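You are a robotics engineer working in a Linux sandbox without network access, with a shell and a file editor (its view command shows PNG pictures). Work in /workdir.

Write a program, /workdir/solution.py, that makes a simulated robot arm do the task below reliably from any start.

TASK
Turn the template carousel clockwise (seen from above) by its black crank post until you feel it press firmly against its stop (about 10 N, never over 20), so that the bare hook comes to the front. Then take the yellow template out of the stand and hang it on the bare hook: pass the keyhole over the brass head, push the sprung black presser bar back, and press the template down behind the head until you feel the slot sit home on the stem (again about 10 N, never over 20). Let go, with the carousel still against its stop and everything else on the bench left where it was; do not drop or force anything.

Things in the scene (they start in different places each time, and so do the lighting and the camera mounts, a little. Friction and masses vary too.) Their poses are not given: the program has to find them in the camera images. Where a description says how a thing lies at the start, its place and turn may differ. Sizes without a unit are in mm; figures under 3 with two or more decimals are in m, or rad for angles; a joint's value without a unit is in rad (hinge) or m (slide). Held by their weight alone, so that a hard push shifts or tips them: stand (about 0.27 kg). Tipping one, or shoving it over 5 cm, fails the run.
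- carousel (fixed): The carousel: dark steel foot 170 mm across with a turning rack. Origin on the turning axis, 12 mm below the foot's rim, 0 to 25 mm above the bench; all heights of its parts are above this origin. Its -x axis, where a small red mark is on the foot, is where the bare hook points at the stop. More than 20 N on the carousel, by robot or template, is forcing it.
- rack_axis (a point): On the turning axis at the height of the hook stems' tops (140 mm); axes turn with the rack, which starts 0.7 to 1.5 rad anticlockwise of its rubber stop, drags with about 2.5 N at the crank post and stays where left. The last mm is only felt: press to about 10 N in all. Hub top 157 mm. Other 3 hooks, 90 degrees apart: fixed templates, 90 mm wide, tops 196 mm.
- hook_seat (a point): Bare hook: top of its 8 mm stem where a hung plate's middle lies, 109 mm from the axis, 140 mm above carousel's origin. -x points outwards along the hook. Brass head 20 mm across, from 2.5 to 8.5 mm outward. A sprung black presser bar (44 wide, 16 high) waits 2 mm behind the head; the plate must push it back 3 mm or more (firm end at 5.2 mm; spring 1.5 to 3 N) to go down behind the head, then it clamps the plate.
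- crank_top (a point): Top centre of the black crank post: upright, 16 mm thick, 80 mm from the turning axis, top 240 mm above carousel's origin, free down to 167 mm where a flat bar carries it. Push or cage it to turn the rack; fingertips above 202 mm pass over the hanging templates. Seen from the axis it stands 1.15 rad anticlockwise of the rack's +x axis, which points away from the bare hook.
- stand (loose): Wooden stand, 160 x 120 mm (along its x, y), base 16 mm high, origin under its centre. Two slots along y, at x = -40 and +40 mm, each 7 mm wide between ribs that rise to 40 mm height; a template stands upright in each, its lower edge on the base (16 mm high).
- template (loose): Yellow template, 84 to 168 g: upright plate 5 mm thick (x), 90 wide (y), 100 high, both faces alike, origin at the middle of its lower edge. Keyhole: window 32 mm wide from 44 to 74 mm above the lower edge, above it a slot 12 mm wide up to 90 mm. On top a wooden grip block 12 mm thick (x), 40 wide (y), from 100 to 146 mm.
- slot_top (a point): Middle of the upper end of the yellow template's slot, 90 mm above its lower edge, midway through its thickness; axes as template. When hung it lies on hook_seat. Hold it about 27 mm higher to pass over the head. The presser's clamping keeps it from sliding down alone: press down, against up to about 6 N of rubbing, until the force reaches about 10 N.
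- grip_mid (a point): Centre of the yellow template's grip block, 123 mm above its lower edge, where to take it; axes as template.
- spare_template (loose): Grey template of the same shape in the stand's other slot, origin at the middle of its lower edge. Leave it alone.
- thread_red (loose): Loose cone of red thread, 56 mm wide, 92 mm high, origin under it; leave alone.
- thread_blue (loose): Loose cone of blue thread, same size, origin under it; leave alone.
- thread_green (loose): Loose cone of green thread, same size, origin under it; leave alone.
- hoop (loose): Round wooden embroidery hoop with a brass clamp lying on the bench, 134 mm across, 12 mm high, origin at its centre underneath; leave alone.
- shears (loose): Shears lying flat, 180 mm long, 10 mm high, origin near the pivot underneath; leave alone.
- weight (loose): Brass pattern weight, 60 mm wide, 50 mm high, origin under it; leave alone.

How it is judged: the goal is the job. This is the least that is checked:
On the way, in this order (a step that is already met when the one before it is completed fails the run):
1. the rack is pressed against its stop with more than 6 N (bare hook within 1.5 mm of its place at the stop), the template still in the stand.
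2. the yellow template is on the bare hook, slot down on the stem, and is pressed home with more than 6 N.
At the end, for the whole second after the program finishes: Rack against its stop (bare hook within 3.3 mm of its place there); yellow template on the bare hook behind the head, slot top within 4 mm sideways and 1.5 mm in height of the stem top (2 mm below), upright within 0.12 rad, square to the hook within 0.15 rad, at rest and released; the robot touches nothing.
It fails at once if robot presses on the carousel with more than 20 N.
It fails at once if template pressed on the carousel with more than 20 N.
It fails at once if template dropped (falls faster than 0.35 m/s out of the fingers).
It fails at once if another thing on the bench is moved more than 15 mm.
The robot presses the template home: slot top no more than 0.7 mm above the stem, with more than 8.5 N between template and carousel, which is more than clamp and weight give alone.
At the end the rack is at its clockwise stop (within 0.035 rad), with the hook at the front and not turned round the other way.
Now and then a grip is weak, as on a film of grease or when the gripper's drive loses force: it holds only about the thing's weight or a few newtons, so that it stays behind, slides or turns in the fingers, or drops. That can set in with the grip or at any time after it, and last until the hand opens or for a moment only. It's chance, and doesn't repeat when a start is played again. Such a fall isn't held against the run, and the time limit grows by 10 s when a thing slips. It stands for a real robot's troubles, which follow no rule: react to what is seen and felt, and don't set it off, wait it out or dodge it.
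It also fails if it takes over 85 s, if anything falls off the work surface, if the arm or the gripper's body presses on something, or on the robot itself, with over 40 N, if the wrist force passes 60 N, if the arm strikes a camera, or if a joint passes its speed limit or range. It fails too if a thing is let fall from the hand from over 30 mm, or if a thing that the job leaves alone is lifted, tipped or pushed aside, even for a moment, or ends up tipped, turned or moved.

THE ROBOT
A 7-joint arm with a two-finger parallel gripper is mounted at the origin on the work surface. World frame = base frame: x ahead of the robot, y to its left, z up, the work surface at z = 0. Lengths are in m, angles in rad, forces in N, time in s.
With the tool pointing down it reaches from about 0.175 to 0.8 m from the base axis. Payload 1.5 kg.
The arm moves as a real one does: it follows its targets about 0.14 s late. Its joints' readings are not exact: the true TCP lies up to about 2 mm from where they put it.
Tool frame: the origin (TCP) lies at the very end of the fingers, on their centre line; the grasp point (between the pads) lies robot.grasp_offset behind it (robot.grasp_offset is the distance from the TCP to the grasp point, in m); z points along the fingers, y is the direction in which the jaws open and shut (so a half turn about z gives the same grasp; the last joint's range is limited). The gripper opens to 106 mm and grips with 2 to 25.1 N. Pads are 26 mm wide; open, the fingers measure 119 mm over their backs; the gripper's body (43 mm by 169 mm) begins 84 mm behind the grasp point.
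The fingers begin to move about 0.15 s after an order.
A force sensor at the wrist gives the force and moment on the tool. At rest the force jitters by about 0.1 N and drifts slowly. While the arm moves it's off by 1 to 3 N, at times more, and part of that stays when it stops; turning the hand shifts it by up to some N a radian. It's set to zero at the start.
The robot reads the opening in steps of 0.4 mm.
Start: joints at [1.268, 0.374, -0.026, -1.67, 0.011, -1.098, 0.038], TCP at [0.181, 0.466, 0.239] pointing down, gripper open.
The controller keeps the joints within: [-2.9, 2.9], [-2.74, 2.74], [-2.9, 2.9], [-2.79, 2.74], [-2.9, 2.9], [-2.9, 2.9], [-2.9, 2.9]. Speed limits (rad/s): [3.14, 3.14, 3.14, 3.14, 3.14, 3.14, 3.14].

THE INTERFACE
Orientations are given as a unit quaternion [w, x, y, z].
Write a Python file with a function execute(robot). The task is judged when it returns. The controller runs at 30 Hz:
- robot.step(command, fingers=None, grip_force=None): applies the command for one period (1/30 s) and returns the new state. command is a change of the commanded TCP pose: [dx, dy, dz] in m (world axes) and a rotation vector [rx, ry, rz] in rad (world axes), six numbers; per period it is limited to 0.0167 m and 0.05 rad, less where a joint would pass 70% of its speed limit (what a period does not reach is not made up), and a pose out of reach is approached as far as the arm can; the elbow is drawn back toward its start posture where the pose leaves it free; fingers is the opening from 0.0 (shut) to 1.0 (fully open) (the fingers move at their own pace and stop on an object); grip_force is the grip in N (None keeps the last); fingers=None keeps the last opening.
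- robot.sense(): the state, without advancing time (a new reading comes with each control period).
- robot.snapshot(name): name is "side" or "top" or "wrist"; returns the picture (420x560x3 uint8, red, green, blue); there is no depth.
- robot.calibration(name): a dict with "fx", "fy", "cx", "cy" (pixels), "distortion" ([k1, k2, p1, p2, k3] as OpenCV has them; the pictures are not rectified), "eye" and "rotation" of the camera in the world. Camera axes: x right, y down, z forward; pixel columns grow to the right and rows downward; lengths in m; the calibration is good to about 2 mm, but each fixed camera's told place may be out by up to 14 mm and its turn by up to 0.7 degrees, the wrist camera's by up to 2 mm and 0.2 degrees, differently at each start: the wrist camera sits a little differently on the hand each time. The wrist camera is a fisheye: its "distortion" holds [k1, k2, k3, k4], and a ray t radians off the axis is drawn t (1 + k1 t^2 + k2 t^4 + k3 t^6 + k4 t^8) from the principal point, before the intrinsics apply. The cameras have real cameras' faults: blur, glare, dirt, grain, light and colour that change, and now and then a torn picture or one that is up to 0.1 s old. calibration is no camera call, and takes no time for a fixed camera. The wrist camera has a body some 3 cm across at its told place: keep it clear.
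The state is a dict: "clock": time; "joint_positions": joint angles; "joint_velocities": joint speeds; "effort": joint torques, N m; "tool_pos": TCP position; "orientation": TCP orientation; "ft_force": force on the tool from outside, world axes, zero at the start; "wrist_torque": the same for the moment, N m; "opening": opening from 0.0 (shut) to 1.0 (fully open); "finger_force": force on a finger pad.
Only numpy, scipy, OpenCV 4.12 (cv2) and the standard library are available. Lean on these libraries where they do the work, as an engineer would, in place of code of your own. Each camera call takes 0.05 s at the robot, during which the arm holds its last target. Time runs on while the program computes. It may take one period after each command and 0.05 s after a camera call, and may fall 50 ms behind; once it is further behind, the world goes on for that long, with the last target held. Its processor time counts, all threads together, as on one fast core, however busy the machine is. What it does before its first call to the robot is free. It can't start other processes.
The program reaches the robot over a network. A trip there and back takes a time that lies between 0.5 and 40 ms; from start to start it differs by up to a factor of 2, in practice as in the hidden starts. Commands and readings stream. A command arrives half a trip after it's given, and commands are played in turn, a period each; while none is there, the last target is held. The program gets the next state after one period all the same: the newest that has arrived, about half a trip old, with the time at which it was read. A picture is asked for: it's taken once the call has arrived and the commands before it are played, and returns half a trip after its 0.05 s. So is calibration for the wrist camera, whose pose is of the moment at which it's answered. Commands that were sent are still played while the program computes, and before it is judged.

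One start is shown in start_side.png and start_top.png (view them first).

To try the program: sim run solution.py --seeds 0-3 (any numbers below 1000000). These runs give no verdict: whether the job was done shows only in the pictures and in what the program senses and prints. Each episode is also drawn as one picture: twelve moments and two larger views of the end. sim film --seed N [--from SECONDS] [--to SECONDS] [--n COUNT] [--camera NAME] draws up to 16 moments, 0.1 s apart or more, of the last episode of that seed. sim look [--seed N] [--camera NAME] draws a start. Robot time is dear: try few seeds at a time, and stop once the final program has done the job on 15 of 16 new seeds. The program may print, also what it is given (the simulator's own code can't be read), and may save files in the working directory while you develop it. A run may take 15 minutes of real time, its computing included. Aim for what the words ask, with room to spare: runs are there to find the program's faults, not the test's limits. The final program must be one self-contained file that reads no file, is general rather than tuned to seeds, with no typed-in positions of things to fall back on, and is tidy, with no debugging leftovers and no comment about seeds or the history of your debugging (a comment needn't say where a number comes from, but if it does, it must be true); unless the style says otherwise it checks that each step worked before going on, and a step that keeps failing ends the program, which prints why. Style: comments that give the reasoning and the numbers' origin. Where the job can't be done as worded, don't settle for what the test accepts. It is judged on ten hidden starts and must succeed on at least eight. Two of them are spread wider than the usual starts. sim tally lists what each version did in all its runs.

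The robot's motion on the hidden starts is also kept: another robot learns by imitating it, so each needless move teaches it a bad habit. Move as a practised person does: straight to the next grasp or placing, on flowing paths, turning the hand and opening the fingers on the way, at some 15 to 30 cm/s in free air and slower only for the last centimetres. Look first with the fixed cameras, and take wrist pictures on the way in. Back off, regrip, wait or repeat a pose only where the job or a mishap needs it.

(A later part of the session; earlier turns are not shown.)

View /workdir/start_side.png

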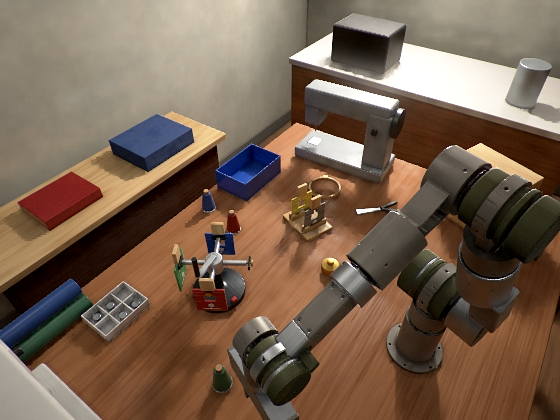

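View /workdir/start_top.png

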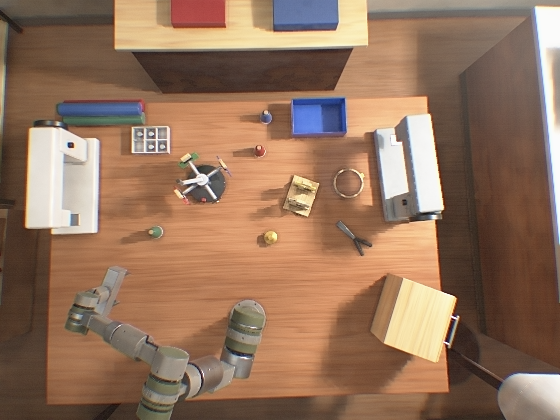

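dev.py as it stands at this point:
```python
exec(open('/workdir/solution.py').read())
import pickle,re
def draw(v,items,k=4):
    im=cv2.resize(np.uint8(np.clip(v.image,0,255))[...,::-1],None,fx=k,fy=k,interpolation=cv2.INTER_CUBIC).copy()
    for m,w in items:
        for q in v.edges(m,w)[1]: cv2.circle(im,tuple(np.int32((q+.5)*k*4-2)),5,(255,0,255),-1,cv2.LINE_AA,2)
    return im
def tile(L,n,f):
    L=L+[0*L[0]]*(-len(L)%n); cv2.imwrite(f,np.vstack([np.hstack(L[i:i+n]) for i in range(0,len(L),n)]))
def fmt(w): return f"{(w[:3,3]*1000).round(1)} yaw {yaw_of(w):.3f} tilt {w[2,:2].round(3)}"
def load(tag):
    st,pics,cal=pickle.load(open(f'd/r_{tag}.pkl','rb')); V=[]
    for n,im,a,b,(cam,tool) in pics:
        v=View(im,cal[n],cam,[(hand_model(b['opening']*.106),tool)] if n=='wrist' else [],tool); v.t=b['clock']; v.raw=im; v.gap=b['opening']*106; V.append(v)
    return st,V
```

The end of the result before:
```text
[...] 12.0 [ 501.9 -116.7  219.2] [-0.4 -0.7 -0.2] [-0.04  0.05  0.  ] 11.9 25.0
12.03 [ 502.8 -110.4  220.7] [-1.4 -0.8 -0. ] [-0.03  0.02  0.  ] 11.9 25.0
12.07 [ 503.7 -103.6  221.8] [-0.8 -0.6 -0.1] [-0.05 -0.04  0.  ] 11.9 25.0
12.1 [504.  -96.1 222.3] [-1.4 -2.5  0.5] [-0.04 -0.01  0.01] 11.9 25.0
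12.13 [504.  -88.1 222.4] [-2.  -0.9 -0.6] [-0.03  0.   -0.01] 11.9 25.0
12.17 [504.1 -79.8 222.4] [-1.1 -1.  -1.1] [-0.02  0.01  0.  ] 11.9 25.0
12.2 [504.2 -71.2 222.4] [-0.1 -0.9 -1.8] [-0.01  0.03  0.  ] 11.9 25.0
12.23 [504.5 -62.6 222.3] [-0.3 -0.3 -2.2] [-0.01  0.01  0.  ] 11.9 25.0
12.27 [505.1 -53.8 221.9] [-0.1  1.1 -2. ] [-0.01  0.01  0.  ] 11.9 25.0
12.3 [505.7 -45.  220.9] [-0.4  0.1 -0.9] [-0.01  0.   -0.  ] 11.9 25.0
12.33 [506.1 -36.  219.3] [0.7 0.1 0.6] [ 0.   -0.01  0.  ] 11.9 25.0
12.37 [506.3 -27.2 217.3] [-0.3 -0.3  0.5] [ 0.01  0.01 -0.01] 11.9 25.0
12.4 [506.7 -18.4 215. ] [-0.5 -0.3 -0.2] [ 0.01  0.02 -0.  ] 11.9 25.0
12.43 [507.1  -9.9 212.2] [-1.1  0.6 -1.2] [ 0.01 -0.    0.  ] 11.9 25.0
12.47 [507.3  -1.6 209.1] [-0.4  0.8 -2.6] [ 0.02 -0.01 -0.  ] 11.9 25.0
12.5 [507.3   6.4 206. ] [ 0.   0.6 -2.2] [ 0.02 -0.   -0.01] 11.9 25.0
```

```bash
cd /workdir && cat > t16.py <<'E'
from dev import *
import glob,os,sys
BASE=Model(stand_parts()[:5],4)
def measure(tag,show=None):
    st,V=load(tag)
    S=finish(survey(V[:2],STAND_OUTLINE,0.,np.arange(-1.5,1.6,.1))); g=mean_pose(S)
    k=[i for i,v in enumerate(V) if v.tool is not None and v.gap<14][0]
    stand,s=finish(locate(V[k-2],STAND_OUTLINE,STAND,g,(0,),.055,.2))
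    stand,s=finish(fit(V[k-1],STAND,stand,UPRIGHT_DOUBT))
    side=np.sign((inv(stand)@V[k].tool)[0,3]); out=[]
    for v in V[k-2:k+2]:
        if v.gap<14: v.blockers.append((TEMPLATE,v.tool@inv(GRIP)))
        b,sb=finish(fit(v,STAND if v.gap>14 else BASE,stand,(.004,.004,.003,0,0,.03)))
        best=None
        for lean in (-.08,-.04,0,.04,.08):
            sp,ss=finish(fit(v,TEMPLATE,b@pose((-side*.04,0,.016),(0,lean,0)),(.001,.003,.002,0,.05,.01),(3,2,2,1.5)))
            if best is None or ss>best[1]: best=sp,ss
        top=apply(inv(b)@best[0],.146*UP)*1000+[side*40,0,0]
        d=inv(stand)@b
        out.append(f"[base {d[0,3]*1000:+.1f} {d[1,3]*1000:+.1f} {yaw_of(d):+.3f} top {top[0]*side:+.1f} s{best[1]:.2f}]")
        if show is not None:
            im=draw(v,[(TEMPLATE,best[0])],4); c=(v.project(apply(stand,[[0,0,.06]]))[0]*4).astype(int)
            show.append(cv2.getRectSubPix(im,(440,360),tuple(map(float,c))))
    print(tag,*out)
if __name__=='__main__':
    L=[]
    for i,f in enumerate(sorted(glob.glob('d/r_*.pkl'),key=os.path.getmtime)[-30:]):
        try: measure(f[4:8],L if i>26 else None)
        except Exception as e: print(f,e)
    tile(L,4,'d/v.png')
E
python3 t16.py
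```

View /workdir/d/v.png

```text
3658 [base -0.7 +0.2 +0.010 top +0.7 s0.65] [base +0.0 -0.0 +0.000 top -0.5 s0.55] [base +0.3 -0.9 +0.002 top -1.3 s0.56] [base -3.1 -0.2 +0.006 top -3.1 s0.43]
757e [base -0.4 +1.7 -0.006 top +2.3 s0.49] [base +0.0 -0.0 +0.000 top -2.9 s0.55] [base -0.0 -0.3 +0.004 top -0.5 s0.59] [base -3.6 +0.2 +0.000 top -1.5 s0.45]
8beb [base -0.3 +0.6 +0.002 top -0.3 s0.62] [base +0.0 -0.0 -0.000 top +0.2 s0.56] [base -0.2 -0.7 -0.001 top -0.1 s0.65] [base -1.1 -0.3 -0.000 top -1.3 s0.55]
18fb [base -0.3 +0.5 -0.003 top +6.6 s0.57] [base +0.0 +0.0 -0.000 top +0.9 s0.58] [base -0.1 -0.3 -0.002 top -0.2 s0.51] [base -1.9 +0.1 -0.001 top -1.4 s0.54]
ffba [base -0.7 -0.2 +0.002 top -1.7 s0.53] [base +0.0 -0.0 +0.000 top +0.7 s0.47] [base -0.3 -0.8 +0.003 top -0.2 s0.61] [base -0.3 -0.8 +0.005 top +0.2 s0.46]
e917 [base -0.2 +0.1 -0.010 top -2.2 s0.45] [base -0.0 +0.0 +0.000 top -1.2 s0.50] [base -0.3 -0.4 -0.001 top -1.6 s0.65] [base -0.8 -0.4 -0.004 top -0.6 s0.55]
63ab [base +0.2 +1.8 -0.007 top -1.1 s0.58] [base -0.0 +0.0 +0.000 top +0.2 s0.59] [base +0.1 +0.0 -0.002 top +0.2 s0.57] [base -0.4 +0.5 +0.000 top +0.9 s0.59]
aa71 [base -2.6 -4.9 +0.010 top +15.4 s0.57] [base -0.0 +2.4 -0.008 top -0.5 s0.56] [base +0.2 +2.3 -0.002 top +3.1 s0.52] [base -2.6 +3.1 -0.005 top +1.2 s0.39]
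ba7d [base -0.2 -0.9 -0.001 top -0.0 s0.64] [base +0.0 +0.0 -0.000 top -0.9 s0.51] [base -0.4 -1.3 -0.006 top -0.7 s0.61] [base -1.1 -0.4 -0.001 top -1.6 s0.53]
adba [base +0.4 +2.4 +0.013 top -0.5 s0.65] [base -0.0 +0.0 -0.000 top +0.2 s0.60] [base +0.3 -1.1 +0.007 top -3.3 s0.64] [base -2.4 -0.7 +0.000 top -2.8 s0.59]
662a [base +0.7 +2.3 +0.009 top +0.3 s0.60] [base -0.0 +0.0 +0.000 top +1.0 s0.56] [base -0.1 -1.0 +0.003 top -3.6 s0.49] [base -2.8 -0.3 -0.002 top -3.4 s0.51]
6b09 [base +0.0 -0.0 -0.004 top -0.3 s0.55] [base -0.0 -0.0 -0.000 top +0.8 s0.48] [base -0.2 -0.9 +0.002 top +0.0 s0.60] [base -0.7 -0.4 +0.002 top -1.7 s0.50]
d19e [base +0.5 -2.3 -0.002 top -1.1 s0.54] [base +0.0 +0.0 +0.000 top -0.7 s0.53] [base +0.8 +0.6 -0.006 top -1.1 s0.63] [base -1.5 +0.8 +0.001 top +0.4 s0.44]
88c0 [base -0.5 -0.1 -0.004 top +1.5 s0.68] [base -0.0 -0.0 -0.000 top +0.3 s0.58] [base +0.1 -0.6 -0.003 top +0.1 s0.63] [base -1.3 +0.0 -0.003 top +0.3 s0.51]
92c6 [base +1.7 -0.2 -0.004 top -1.7 s0.58] [base +0.0 -0.0 +0.000 top -1.2 s0.57] [base -0.4 -0.7 +0.002 top -2.1 s0.70] [base -0.3 -0.4 +0.003 top -2.1 s0.60]
dff6 [base +0.1 -0.6 +0.002 top +0.5 s0.65] [base -0.0 -0.0 -0.000 top +0.4 s0.66] [base -0.0 -0.8 +0.002 top -1.0 s0.65] [base -1.4 -0.4 -0.002 top -2.7 s0.61]
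e497 [base +0.1 -0.9 +0.016 top +0.1 s0.50] [base -0.0 -0.0 +0.000 top +0.9 s0.49] [base -0.0 -0.3 +0.002 top +5.3 s0.46] [base -4.3 +0.2 +0.001 top -2.9 s0.55]
093d [base +0.7 -0.0 -0.001 top -1.2 s0.51] [base -0.0 -0.0 +0.000 top -0.3 s0.53] [base -0.4 -0.5 -0.002 top -1.3 s0.61] [base -2.1 +0.3 -0.004 top -5.4 s0.48]
f5f4 [base +0.0 +0.1 -0.000 top +0.7 s0.58] [base -0.0 +0.0 +0.000 top +0.2 s0.60] [base +0.4 -0.9 -0.003 top -0.4 s0.60] [base -2.5 -0.5 +0.001 top +0.0 s0.47]
a2fd [base -0.2 +1.7 -0.003 top +0.3 s0.47] [base +0.0 -0.0 -0.000 top -0.3 s0.62] [base -0.1 -0.7 -0.001 top +0.7 s0.60] [base -2.7 -0.4 +0.001 top +3.5 s0.53]
b280 [base -0.6 +1.7 -0.005 top +4.6 s0.35] [base +0.0 -0.0 +0.000 top +0.3 s0.46] [base -0.4 -1.0 -0.010 top -0.2 s0.56] [base -1.9 -0.6 -0.004 top +1.6 s0.48]
5ff7 [base +0.6 +1.4 +0.001 top -1.0 s0.51] [base +0.0 +0.0 -0.000 top -1.0 s0.57] [base -1.2 -0.6 -0.017 top -5.0 s0.28] [base +1.6 +0.6 -0.018 top -5.1 s0.30]
eb4d [base +0.6 +2.1 -0.002 top +0.5 s0.47] [base -0.0 +0.0 +0.000 top +0.9 s0.54] [base -0.2 -1.4 +0.004 top +0.1 s0.63] [base -2.1 -1.2 +0.000 top -2.1 s0.59]
3652 [base +0.0 +0.8 +0.009 top +0.2 s0.54] [base +0.0 +0.0 -0.000 top +1.4 s0.49] [base -0.2 -1.1 +0.010 top -1.9 s0.58] [base -1.7 -0.8 +0.003 top -2.4 s0.58]
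ee6b [base -0.2 +1.5 -0.000 top +12.7 s0.53] [base +0.0 -0.1 -0.000 top -0.9 s0.51] [base +0.2 -0.6 -0.002 top +4.3 s0.55] [base -0.5 -0.2 -0.004 top -1.6 s0.56]
4319 [base +0.2 -1.3 -0.004 top -0.6 s0.64] [base +0.0 +0.0 +0.000 top -0.5 s0.60] [base -0.3 +1.0 -0.007 top +1.2 s0.50] [base -0.4 +0.9 -0.008 top +1.2 s0.51]
Traceback (most recent call last):
  File "/workdir/t16.py", line 30, in <module>
    tile(L,4,'d/v.png')
    ~~~~^^^^^^^^^^^^^^^
  File "/workdir/dev.py", line 9, in tile
    L=L+[0*L[0]]*(-len(L)%n); cv2.imwrite(f,np.vstack([np.hstack(L[i:i+n]) for i in range(0,len(L),n)]))
           ~^^^
IndexError: list index out of range
```

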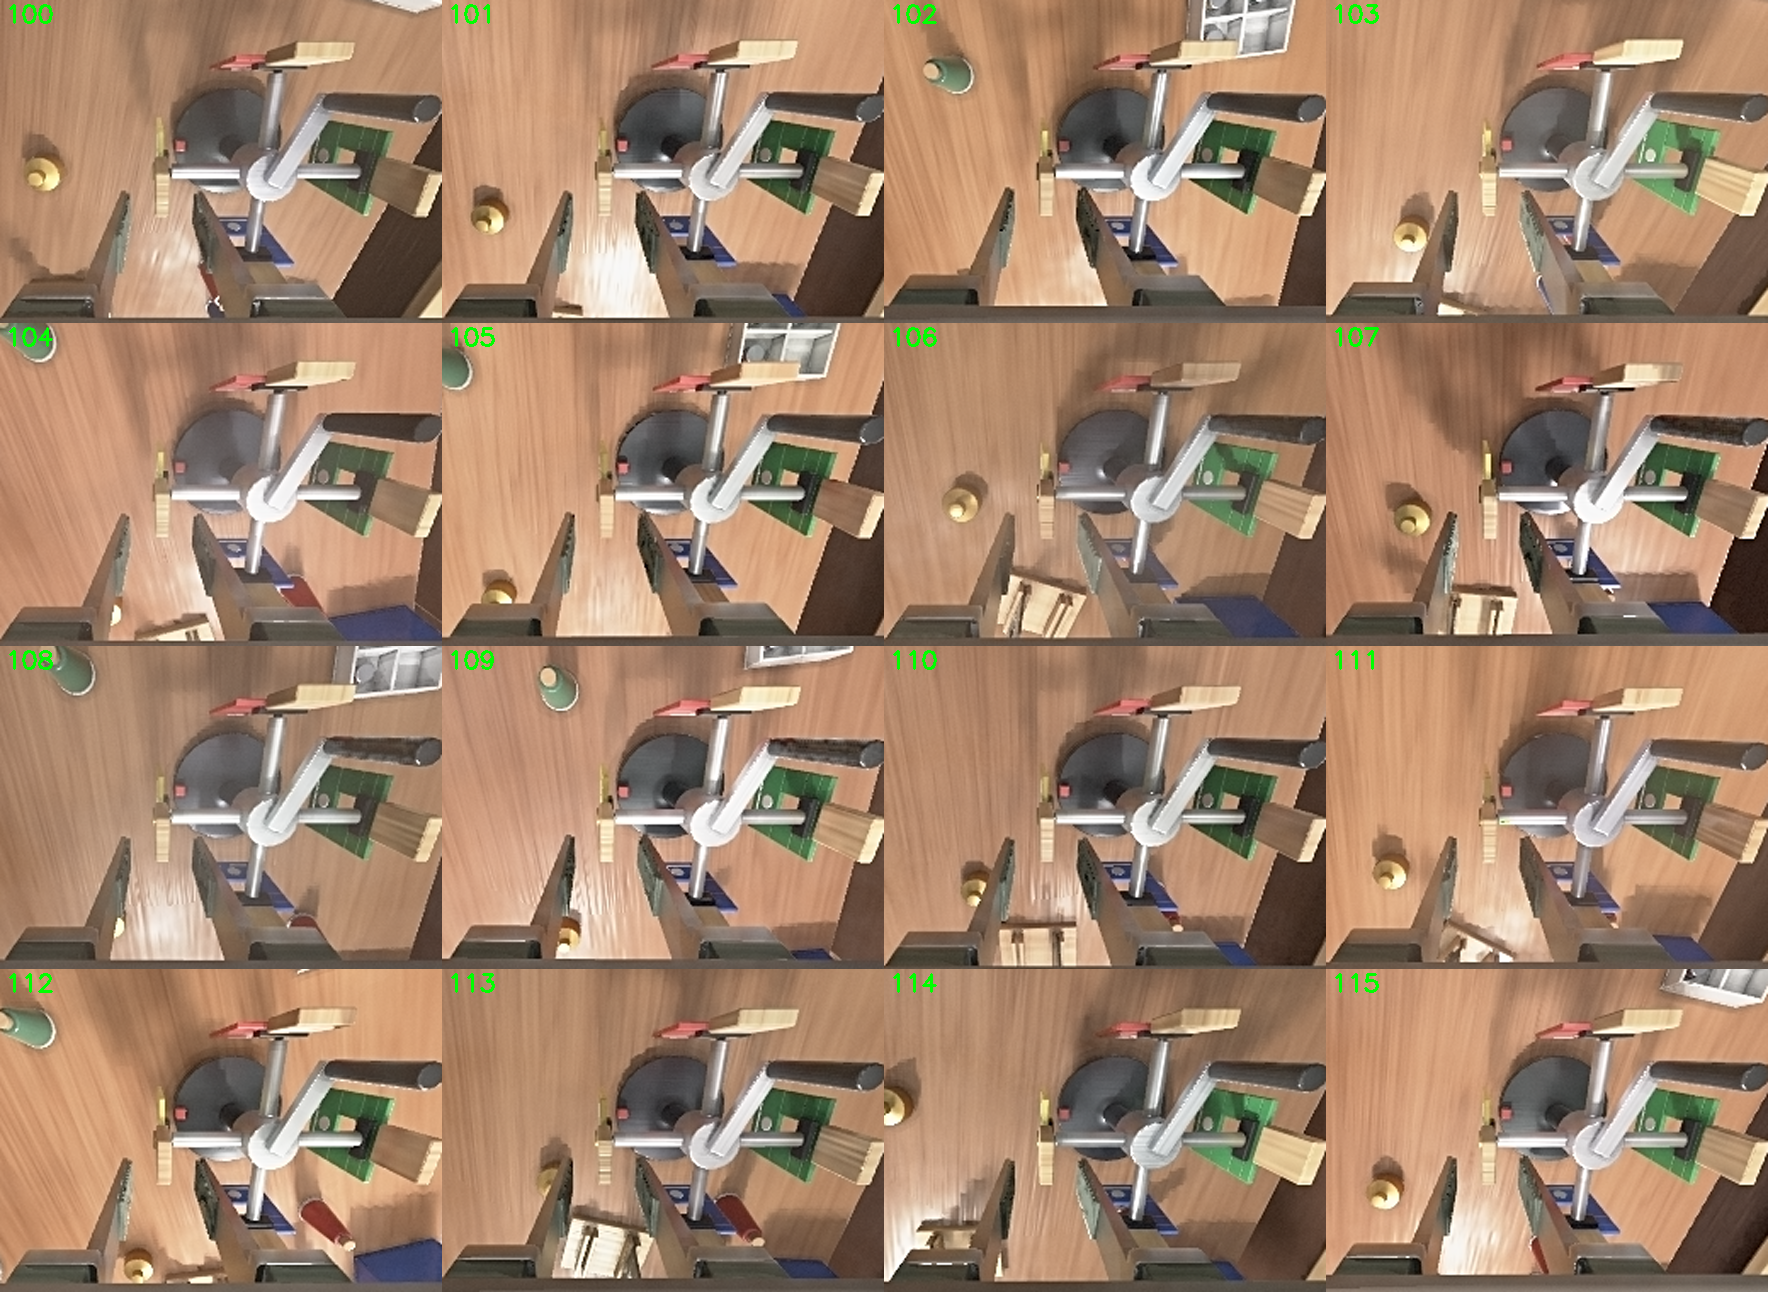

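```bash
cd /workdir && cat > t17.py <<'E'
from dev import *
import glob,os,sys
np.set_printoptions(linewidth=200,suppress=True)
def trace(tag,full=False):
    st,pics,cal=pickle.load(open(f'd/r_{tag}.pkl','rb'))
    k=[i for i,(c,f,s) in enumerate(st) if f==0 and s['finger_force']>10][0]
    T=lambda s:pose_from_quaternion(s['tool_pos'],s['orientation'])
    T0=T(st[k][2])@inv(GRIP); rows=[]
    f0=st[k-4][2]['ft_force']; m0=st[k-4][2]['wrist_torque']
    for c,f,s in st[k-8:k+24]:
        d=inv(T0)@T(s)@inv(GRIP)
        rows.append(np.r_[s['clock'],d[:3,3]*1000,Rotation.from_matrix(d[:3,:3]).as_rotvec()*1000,(s['ft_force']-f0)@T0[:3,:3],(s['wrist_torque']-m0)@T0[:3,:3]*100,(s['joint_positions']-st[k][2]['joint_positions'])*1000])
    R=np.array(rows)
    if full:
        for r in R: print(r[0].round(2),r[1:4].round(1),r[4:7].round(0),r[7:10].round(1),r[10:13].round(0),r[13:].round(0))
    I=R[R[:,3]<24]
    print(tag,'pos',T0[:2,3].round(2),'yaw',round(yaw_of(T0),2),'x',I[:,1].min().round(1),I[:,1].max().round(1),'y',I[:,2].min().round(1),I[:,2].max().round(1),'My',I[:,11].min().round(),I[:,11].max().round(),'Fz',I[:,9].min().round(1),'tilt0',T0[2,:2].round(3))
if __name__=='__main__':
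    for f in sorted(glob.glob('d/r_*.pkl'),key=os.path.getmtime): trace(f[4:8])
    trace('e497',1); trace('63ab',1)
E
python3 t17.py
```

```text
3658 pos [ 0.55 -0.17] yaw -0.06 x -4.0 0.0 y -0.0 1.7 My -42.0 2.0 Fz -3.6 tilt0 [ 0.001 -0.   ]
757e pos [ 0.4  -0.16] yaw 0.14 x -3.7 0.0 y -0.1 2.5 My -33.0 3.0 Fz -3.1 tilt0 [ 0.001 -0.001]
8beb pos [ 0.49 -0.21] yaw 0.37 x -2.0 -0.0 y -0.1 3.1 My -35.0 1.0 Fz -2.5 tilt0 [ 0.001 -0.001]
18fb pos [ 0.54 -0.4 ] yaw -0.61 x -3.0 0.2 y -0.2 0.8 My -31.0 2.0 Fz -3.6 tilt0 [ 0. -0.]
ffba pos [ 0.49 -0.31] yaw 0.1 x -2.4 0.0 y -0.1 2.2 My -19.0 1.0 Fz -2.6 tilt0 [ 0.001 -0.   ]
e917 pos [ 0.41 -0.2 ] yaw -2.46 x 0.0 0.4 y -2.4 0.3 My -1.0 30.0 Fz -2.5 tilt0 [ 0. -0.]
63ab pos [ 0.45 -0.24] yaw 0.41 x -1.0 -0.0 y -0.0 3.3 My -31.0 1.0 Fz -2.4 tilt0 [ 0.    -0.001]
aa71 pos [ 0.57 -0.24] yaw -0.01 x -3.4 0.0 y -0.1 2.1 My -40.0 1.0 Fz -3.4 tilt0 [ 0.001 -0.   ]
ba7d pos [ 0.52 -0.38] yaw 0.14 x -1.2 0.1 y -0.2 4.3 My -26.0 11.0 Fz -2.7 tilt0 [-0.    -0.001]
adba pos [ 0.52 -0.23] yaw -0.27 x -3.4 0.0 y -0.0 0.8 My -37.0 1.0 Fz -2.7 tilt0 [0.001 0.   ]
662a pos [ 0.43 -0.26] yaw -0.15 x -3.4 0.0 y -0.2 1.7 My -32.0 3.0 Fz -2.4 tilt0 [0.001 0.   ]
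6b09 pos [ 0.52 -0.37] yaw 0.21 x -1.1 0.0 y -0.3 3.6 My -23.0 4.0 Fz -2.8 tilt0 [ 0.    -0.001]
d19e pos [ 0.57 -0.25] yaw -0.34 x -3.0 0.2 y -0.0 1.0 My -37.0 2.0 Fz -3.2 tilt0 [ 0.001 -0.   ]
88c0 pos [ 0.37 -0.26] yaw -0.39 x -2.2 0.1 y -0.1 0.4 My -34.0 5.0 Fz -3.0 tilt0 [0. 0.]
92c6 pos [ 0.46 -0.24] yaw -2.51 x -0.1 0.6 y -2.4 0.4 My -3.0 16.0 Fz -3.4 tilt0 [ 0.    -0.001]
dff6 pos [ 0.46 -0.38] yaw -0.15 x -2.2 0.1 y -0.2 2.5 My -30.0 2.0 Fz -3.4 tilt0 [ 0. -0.]
e497 pos [ 0.45 -0.32] yaw -0.35 x -4.5 0.0 y -0.5 1.3 My -35.0 2.0 Fz -2.4 tilt0 [0.002 0.   ]
093d pos [ 0.52 -0.27] yaw 0.02 x -2.6 0.0 y -0.1 2.4 My -36.0 4.0 Fz -2.9 tilt0 [ 0.001 -0.001]
f5f4 pos [ 0.57 -0.26] yaw -0.42 x -3.0 0.0 y -0.1 0.4 My -33.0 3.0 Fz -2.0 tilt0 [ 0.001 -0.   ]
a2fd pos [ 0.44 -0.27] yaw 0.11 x -2.9 -0.0 y -0.0 2.3 My -30.0 0.0 Fz -3.1 tilt0 [ 0.001 -0.   ]
b280 pos [ 0.45 -0.15] yaw -0.07 x -2.7 0.1 y -0.2 0.9 My -24.0 13.0 Fz -2.5 tilt0 [0.001 0.   ]
5ff7 pos [ 0.53 -0.28] yaw 0.21 x -2.0 0.2 y 0.0 4.5 My -29.0 9.0 Fz -2.6 tilt0 [ 0.    -0.002]
eb4d pos [ 0.5  -0.14] yaw 0.2 x -2.4 0.1 y -0.0 2.0 My -38.0 2.0 Fz -1.8 tilt0 [ 0.001 -0.001]
3652 pos [ 0.44 -0.23] yaw -0.03 x -2.5 0.0 y -0.2 1.3 My -28.0 1.0 Fz -2.9 tilt0 [0.001 0.001]
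ee6b pos [ 0.48 -0.22] yaw -0.04 x -1.9 0.2 y -0.3 1.1 My -31.0 5.0 Fz -2.6 tilt0 [0. 0.]
4319 pos [ 0.6  -0.31] yaw -0.08 x -2.7 0.1 y -0.0 2.1 My -17.0 1.0 Fz -2.7 tilt0 [ 0.001 -0.001]
11.62 [-1.9 -0.4  1.7] [ 0.  4. -0.] [-0.1  0.3 -0.6] [-1.  1.  1.] [ 1. -2. -3.  2.  1. -8. -1.]
11.66 [-1.8 -0.4  0.7] [-0.  4. -0.] [ 0.6  0.3 -0.4] [-1.  1.  1.] [ 1. -0. -3.  1.  1. -5. -1.]
11.69 [-1.5 -0.5  0.3] [-0.  3. -1.] [ 0.2  0.3 -0.2] [-1.  0. -0.] [ 1.  0. -2.  1.  1. -4. -1.]
11.72 [-1.1 -0.5  0.3] [-0.  2. -1.] [0.1 0.1 0.3] [-1.  1. -0.] [ 1.  0. -2.  1.  1. -3. -1.]
11.76 [-0.7 -0.4  0.3] [-0.  1. -0.] [0. 0. 0.] [0. 0. 0.] [ 1. -0. -2.  0.  1. -2. -1.]
11.79 [-0.5 -0.2  0.2] [-0.  1. -0.] [ 0.2 -0.1  0.1] [0. 0. 1.] [ 1. -0. -1.  0.  1. -1. -1.]
11.82 [-0.5 -0.1  0.1] [ 0.  1. -0.] [ 0.5  0.2 -0.2] [ 0. -0.  0.] [ 0. -0. -1.  0.  1. -1. -0.]
11.86 [-0.3 -0.1 -0. ] [-0.  1. -0.] [ 1.   0.1 -0.5] [-1. -4. -1.] [ 0.  0. -0. -0.  0. -0.  0.]
11.89 [ 0. -0.  0.] [-0.  0.  0.] [ 0.5  0.2 -1. ] [-0. -5.  0.] [0. 0. 0. 0. 0. 0. 0.]
11.92 [-0.1  0.  -0. ] [-0.  0.  0.] [0.8 0.4 0. ] [-1. -8.  0.] [-0. -0.  0. -0. -0.  0.  0.]
12.04 [-0.1 -0.  -0. ] [-0.  0.  0.] [0.5 0.5 1.1] [ 4. -8.  1.] [-1. -0.  1. -0. -1. -0.  1.]
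12.08 [-0.1 -0.  -0. ] [-0.  0.  1.] [0.4 0.5 1.2] [ 5. -7.  0.] [-1. -0.  1. -0. -1. -0.  1.]
12.11 [-0.1 -0.  -0. ] [-0.  0.  0.] [0.5 0.8 1.4] [ 6. -8.  0.] [-1. -0.  2. -0. -2. -0.  1.]
12.14 [-0.1 -0.  -0. ] [-0.  1.  1.] [0.6 0.4 1. ] [  3. -12.   1.] [-1. -0.  2. -0. -2. -0.  1.]
12.18 [-0.4  0.1  0. ] [-0.  1.  1.] [ 1.2 -0.1 -1.6] [ -5. -32.   4.] [-1. -1.  2. -1. -2. -1.  0.]
12.21 [-1.4  0.5  0.4] [1. 3. 0.] [ 1.1  0.2 -2.3] [ -4. -35.  -2.] [-2. -1.  3. -1. -2. -4.  2.]
12.24 [-3.1  1.   1.7] [2. 7. 0.] [ 0.9  0.4 -2.3] [  1. -20.   0.] [ -2.  -4.   3.  -1.  -2. -10.   2.]
12.28 [-4.4  1.3  4.2] [2. 9. 0.] [ 0.2  0.9 -2.4] [ 2. -6.  1.] [ -2.  -7.   3.   1.  -2. -18.   2.]
12.31 [-4.5  1.1  7.9] [2. 9. 0.] [ 0.4  0.6 -1.4] [3. 1. 1.] [ -2. -12.   3.   4.  -3. -26.   2.]
12.34 [-4.   0.7 12.4] [1. 8. 0.] [ 1.1  1.1 -2. ] [0. 2. 1.] [ -2. -18.   4.   9.  -4. -35.   2.]
12.38 [-3.3  0.3 17.5] [1. 7. 0.] [ 1.2  0.1 -2.2] [-0.  0.  1.] [ -3. -24.   4.  14.  -4. -45.   3.]
12.49 [-1.3 -0.3 36.5] [-1.  2.  0.] [ 0.5  1.4 -1.2] [1. 4. 1.] [ -4. -48.   5.  33.  -6. -83.   4.]
12.52 [-0.2 -0.7 40.3] [-2. -1.  0.] [ 0.9  0.2 -0.5] [-2. -3.  0.] [ -4. -53.   5.  37.  -7. -89.   4.]
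12.56 [-0.  -0.7 42.7] [-1. -1.  0.] [ 1.   0.5 -1.7] [-4. -8.  1.] [ -4. -56.   6.  40.  -7. -94.   5.]
12.59 [-1.6  0.  44.6] [0. 3. 0.] [ 0.3  0.2 -2.4] [-0. -2.  0.] [  -5.  -58.    7.   43.   -6. -103.    5.]
12.62 [-3.4  0.8 47.5] [2. 7. 0.] [ 0.1  0.4 -2.9] [3. 8. 0.] [  -5.  -61.    8.   46.   -6. -115.    5.]
12.66 [-3.9  1.  52.1] [2. 8. 0.] [-1.   1.  -2.8] [3. 9. 0.] [  -5.  -67.    8.   51.   -7. -126.    6.]
12.69 [-3.   0.7 57.7] [1. 6. 0.] [-0.7  0.8 -1.7] [1. 1. 1.] [  -6.  -73.    9.   58.   -8. -137.    6.]
12.72 [-2.1  0.4 63.6] [0. 4. 0.] [ 0.2  0.7 -0.9] [-3. -4.  1.] [  -6.  -80.    9.   65.   -9. -148.    7.]
12.76 [-1.9  0.5 69.2] [-0.  3. -0.] [ 0.6 -0.1 -0.2] [-2. -4.  0.] [  -6.  -87.   10.   70.   -9. -159.    8.]
12.79 [-2.4  1.  74.3] [-0.  3. -1.] [-0.2  0.2 -0.4] [-2. -1.  2.] [  -5.  -93.   10.   75.   -9. -170.   10.]
12.82 [-3.2  1.8 78.9] [-1.  3. -2.] [ 0.4 -0.8 -0.9] [-4.  1.  0.] [  -4. -100.   10.   78.  -10. -180.   12.]
e497 pos [ 0.45 -0.32] yaw -0.35 x -4.5 0.0 y -0.5 1.3 My -35.0 2.0 Fz -2.4 tilt0 [0.002 0.   ]
10.99 [-0.7  1.   2.3] [ 3.  2. -0.] [-0.4  0.6 -0.6] [ 1. -0.  0.] [-3. -4.  4.  2. -2. -9.  2.]
11.02 [-0.7  1.   0.9] [ 3.  2. -0.] [ 0.4  0.3 -0.2] [ 1.  0. -0.] [-2. -2.  3.  1. -2. -6.  2.]
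11.06 [-0.7  0.8  0.3] [ 2.  2. -0.] [-0.1  0.5 -0.3] [1. 0. 0.] [-2. -1.  3. -0. -1. -4.  1.]
11.09 [-0.5  0.5  0.1] [ 1.  1. -0.] [ 0.   0.5 -0.1] [ 1.  0. -1.] [-2. -0.  2. -0. -1. -2.  1.]
11.12 [-0.2  0.2  0.1] [ 1.  1. -0.] [0. 0. 0.] [0. 0. 0.] [-1. -0.  2. -0. -1. -1.  1.]
11.16 [-0.1  0.   0.1] [ 0.  0. -0.] [-0.1  0.   0.1] [ 1. -0. -0.] [-1. -0.  1.  0. -1. -1.  1.]
11.19 [-0.  -0.   0.1] [ 0.  0. -0.] [-0.1  0.3  0.2] [0. 0. 0.] [-1. -0.  1. -0. -0. -0.  0.]
11.22 [-0.  0.  0.] [ 0.  0. -0.] [-0.3  0.1  0.2] [ 1. -0. -0.] [-0. -0.  0. -0. -0. -0.  0.]
11.26 [-0. -0.  0.] [ 0.  0. -0.] [-1.2 -0.1 -0. ] [-0.  0. -1.] [0. 0. 0. 0. 0. 0. 0.]
11.29 [-0. -0. -0.] [-0. -0.  0.] [-0.2  0.2  0.6] [ 1.  1. -0.] [ 0.  0. -0.  0.  0.  0. -0.]
11.42 [-0.1  0.  -0. ] [-0. -0.  0.] [-0.3  0.   1.9] [ 2. -2.  0.] [ 1.  0. -2.  0.  1.  0. -1.]
11.46 [-0. -0. -0.] [-0. -0.  0.] [-0.2  0.3  2.2] [ 3. -3.  0.] [ 1.  0. -2.  0.  1.  0. -1.]
11.49 [-0. -0. -0.] [-0. -0.  0.] [-0.1  0.4  2.1] [ 2. -2.  0.] [ 2.  0. -2.  0.  1.  0. -1.]
11.52 [-0. -0. -0.] [-0. -0.  0.] [-0.1  0.1  2. ] [ 1. -3.  0.] [ 2.  0. -2.  0.  2.  0. -2.]
11.56 [-0.1  0.  -0. ] [-0. -0. -0.] [ 0.5 -0.2  0.7] [-9. -9.  0.] [ 2.  0. -3.  0.  2.  0. -1.]
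11.59 [-0.3  0.8  0. ] [ 2.  1. -1.] [ 0.9 -0.6 -1.1] [-14. -28.  -3.] [ 2.  0. -3.  1.  3. -2. -1.]
11.62 [-0.6  2.1  0.7] [ 4.  2. -1.] [ 0.7  0.1 -2. ] [ -5. -31.  -3.] [ 2. -1. -2.  1.  4. -6. -1.]
11.66 [-0.9  3.1  2.6] [ 6.  3. -0.] [ 1.1  0.9 -2.1] [  1. -29.  -1.] [  2.  -4.  -2.   3.   4. -13.  -2.]
11.69 [-1.   3.3  5.9] [7. 3. 0.] [ 1.9  0.9 -2.2] [  4. -27.  -2.] [  3.  -8.  -2.   6.   4. -21.  -2.]
11.72 [-0.9  2.8 10. ] [6. 3. 0.] [ 1.8  0.9 -2.4] [  1. -17.  -2.] [  3. -14.  -3.  10.   4. -31.  -2.]
11.76 [-0.9  2.1 14.8] [ 5.  2. -0.] [ 1.1  0.5 -2.1] [  1. -16.  -1.] [  3. -20.  -3.  15.   4. -41.  -2.]
11.79 [-0.9  1.5 20. ] [ 4.  2. -0.] [-0.5  0.1 -1.5] [ -0. -17.   1.] [  3. -27.  -4.  21.   4. -52.  -3.]
11.92 [-0.9  0.7 40.7] [ 1.  1. -1.] [-1.8  0.1 -0.2] [ 2.  2. -0.] [  3. -55.  -5.  42.   3. -99.  -3.]
11.95 [-0.2 -0.3 45. ] [-1. -1. -1.] [-1.2  0.1 -0.1] [-2.  1.  0.] [   3.  -60.   -5.   47.    3. -106.   -3.]
11.98 [ 0.2 -0.7 47.5] [-2. -2. -1.] [-0.5 -0.3 -0.8] [-6. -4. -0.] [   3.  -64.   -5.   50.    3. -111.   -3.]
12.02 [-0.4  0.5 49.2] [ 1.  0. -1.] [-0.2 -0.2 -1.7] [-2. -3.  1.] [   3.  -66.   -4.   53.    3. -119.   -3.]
12.05 [-1.8  2.1 51.5] [ 5.  3. -1.] [-0.9  0.7 -2.8] [5. 2. 0.] [   3.  -68.   -4.   56.    4. -130.   -3.]
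12.08 [-2.5  2.8 55.4] [ 6.  5. -1.] [-1.3  0.9 -2.3] [7. 6. 1.] [   3.  -73.   -5.   60.    4. -142.   -3.]
12.12 [-2.2  2.2 60.7] [ 5.  4. -1.] [-0.7  0.6 -0.8] [ 1.  2. -0.] [   3.  -79.   -5.   67.    3. -153.   -2.]
12.15 [-1.6  1.4 66.2] [ 3.  3. -3.] [ 0.6 -0.4 -0.6] [-3. -1. -1.] [   3.  -86.   -5.   74.    3. -164.   -1.]
12.18 [-1.1  1.3 71.5] [ 2.  2. -4.] [-0.7 -0.3 -0. ] [-5.  1.  0.] [   4.  -92.   -5.   80.    3. -175.    2.]
12.22 [-0.8  2.2 76.2] [ 1.  2. -6.] [-0.9 -0.7  0.3] [-4.  3.  0.] [   6.  -99.   -5.   84.    3. -185.    6.]
63ab pos [ 0.45 -0.24] yaw 0.41 x -1.0 -0.0 y -0.0 3.3 My -31.0 1.0 Fz -2.4 tilt0 [ 0.    -0.001]
```

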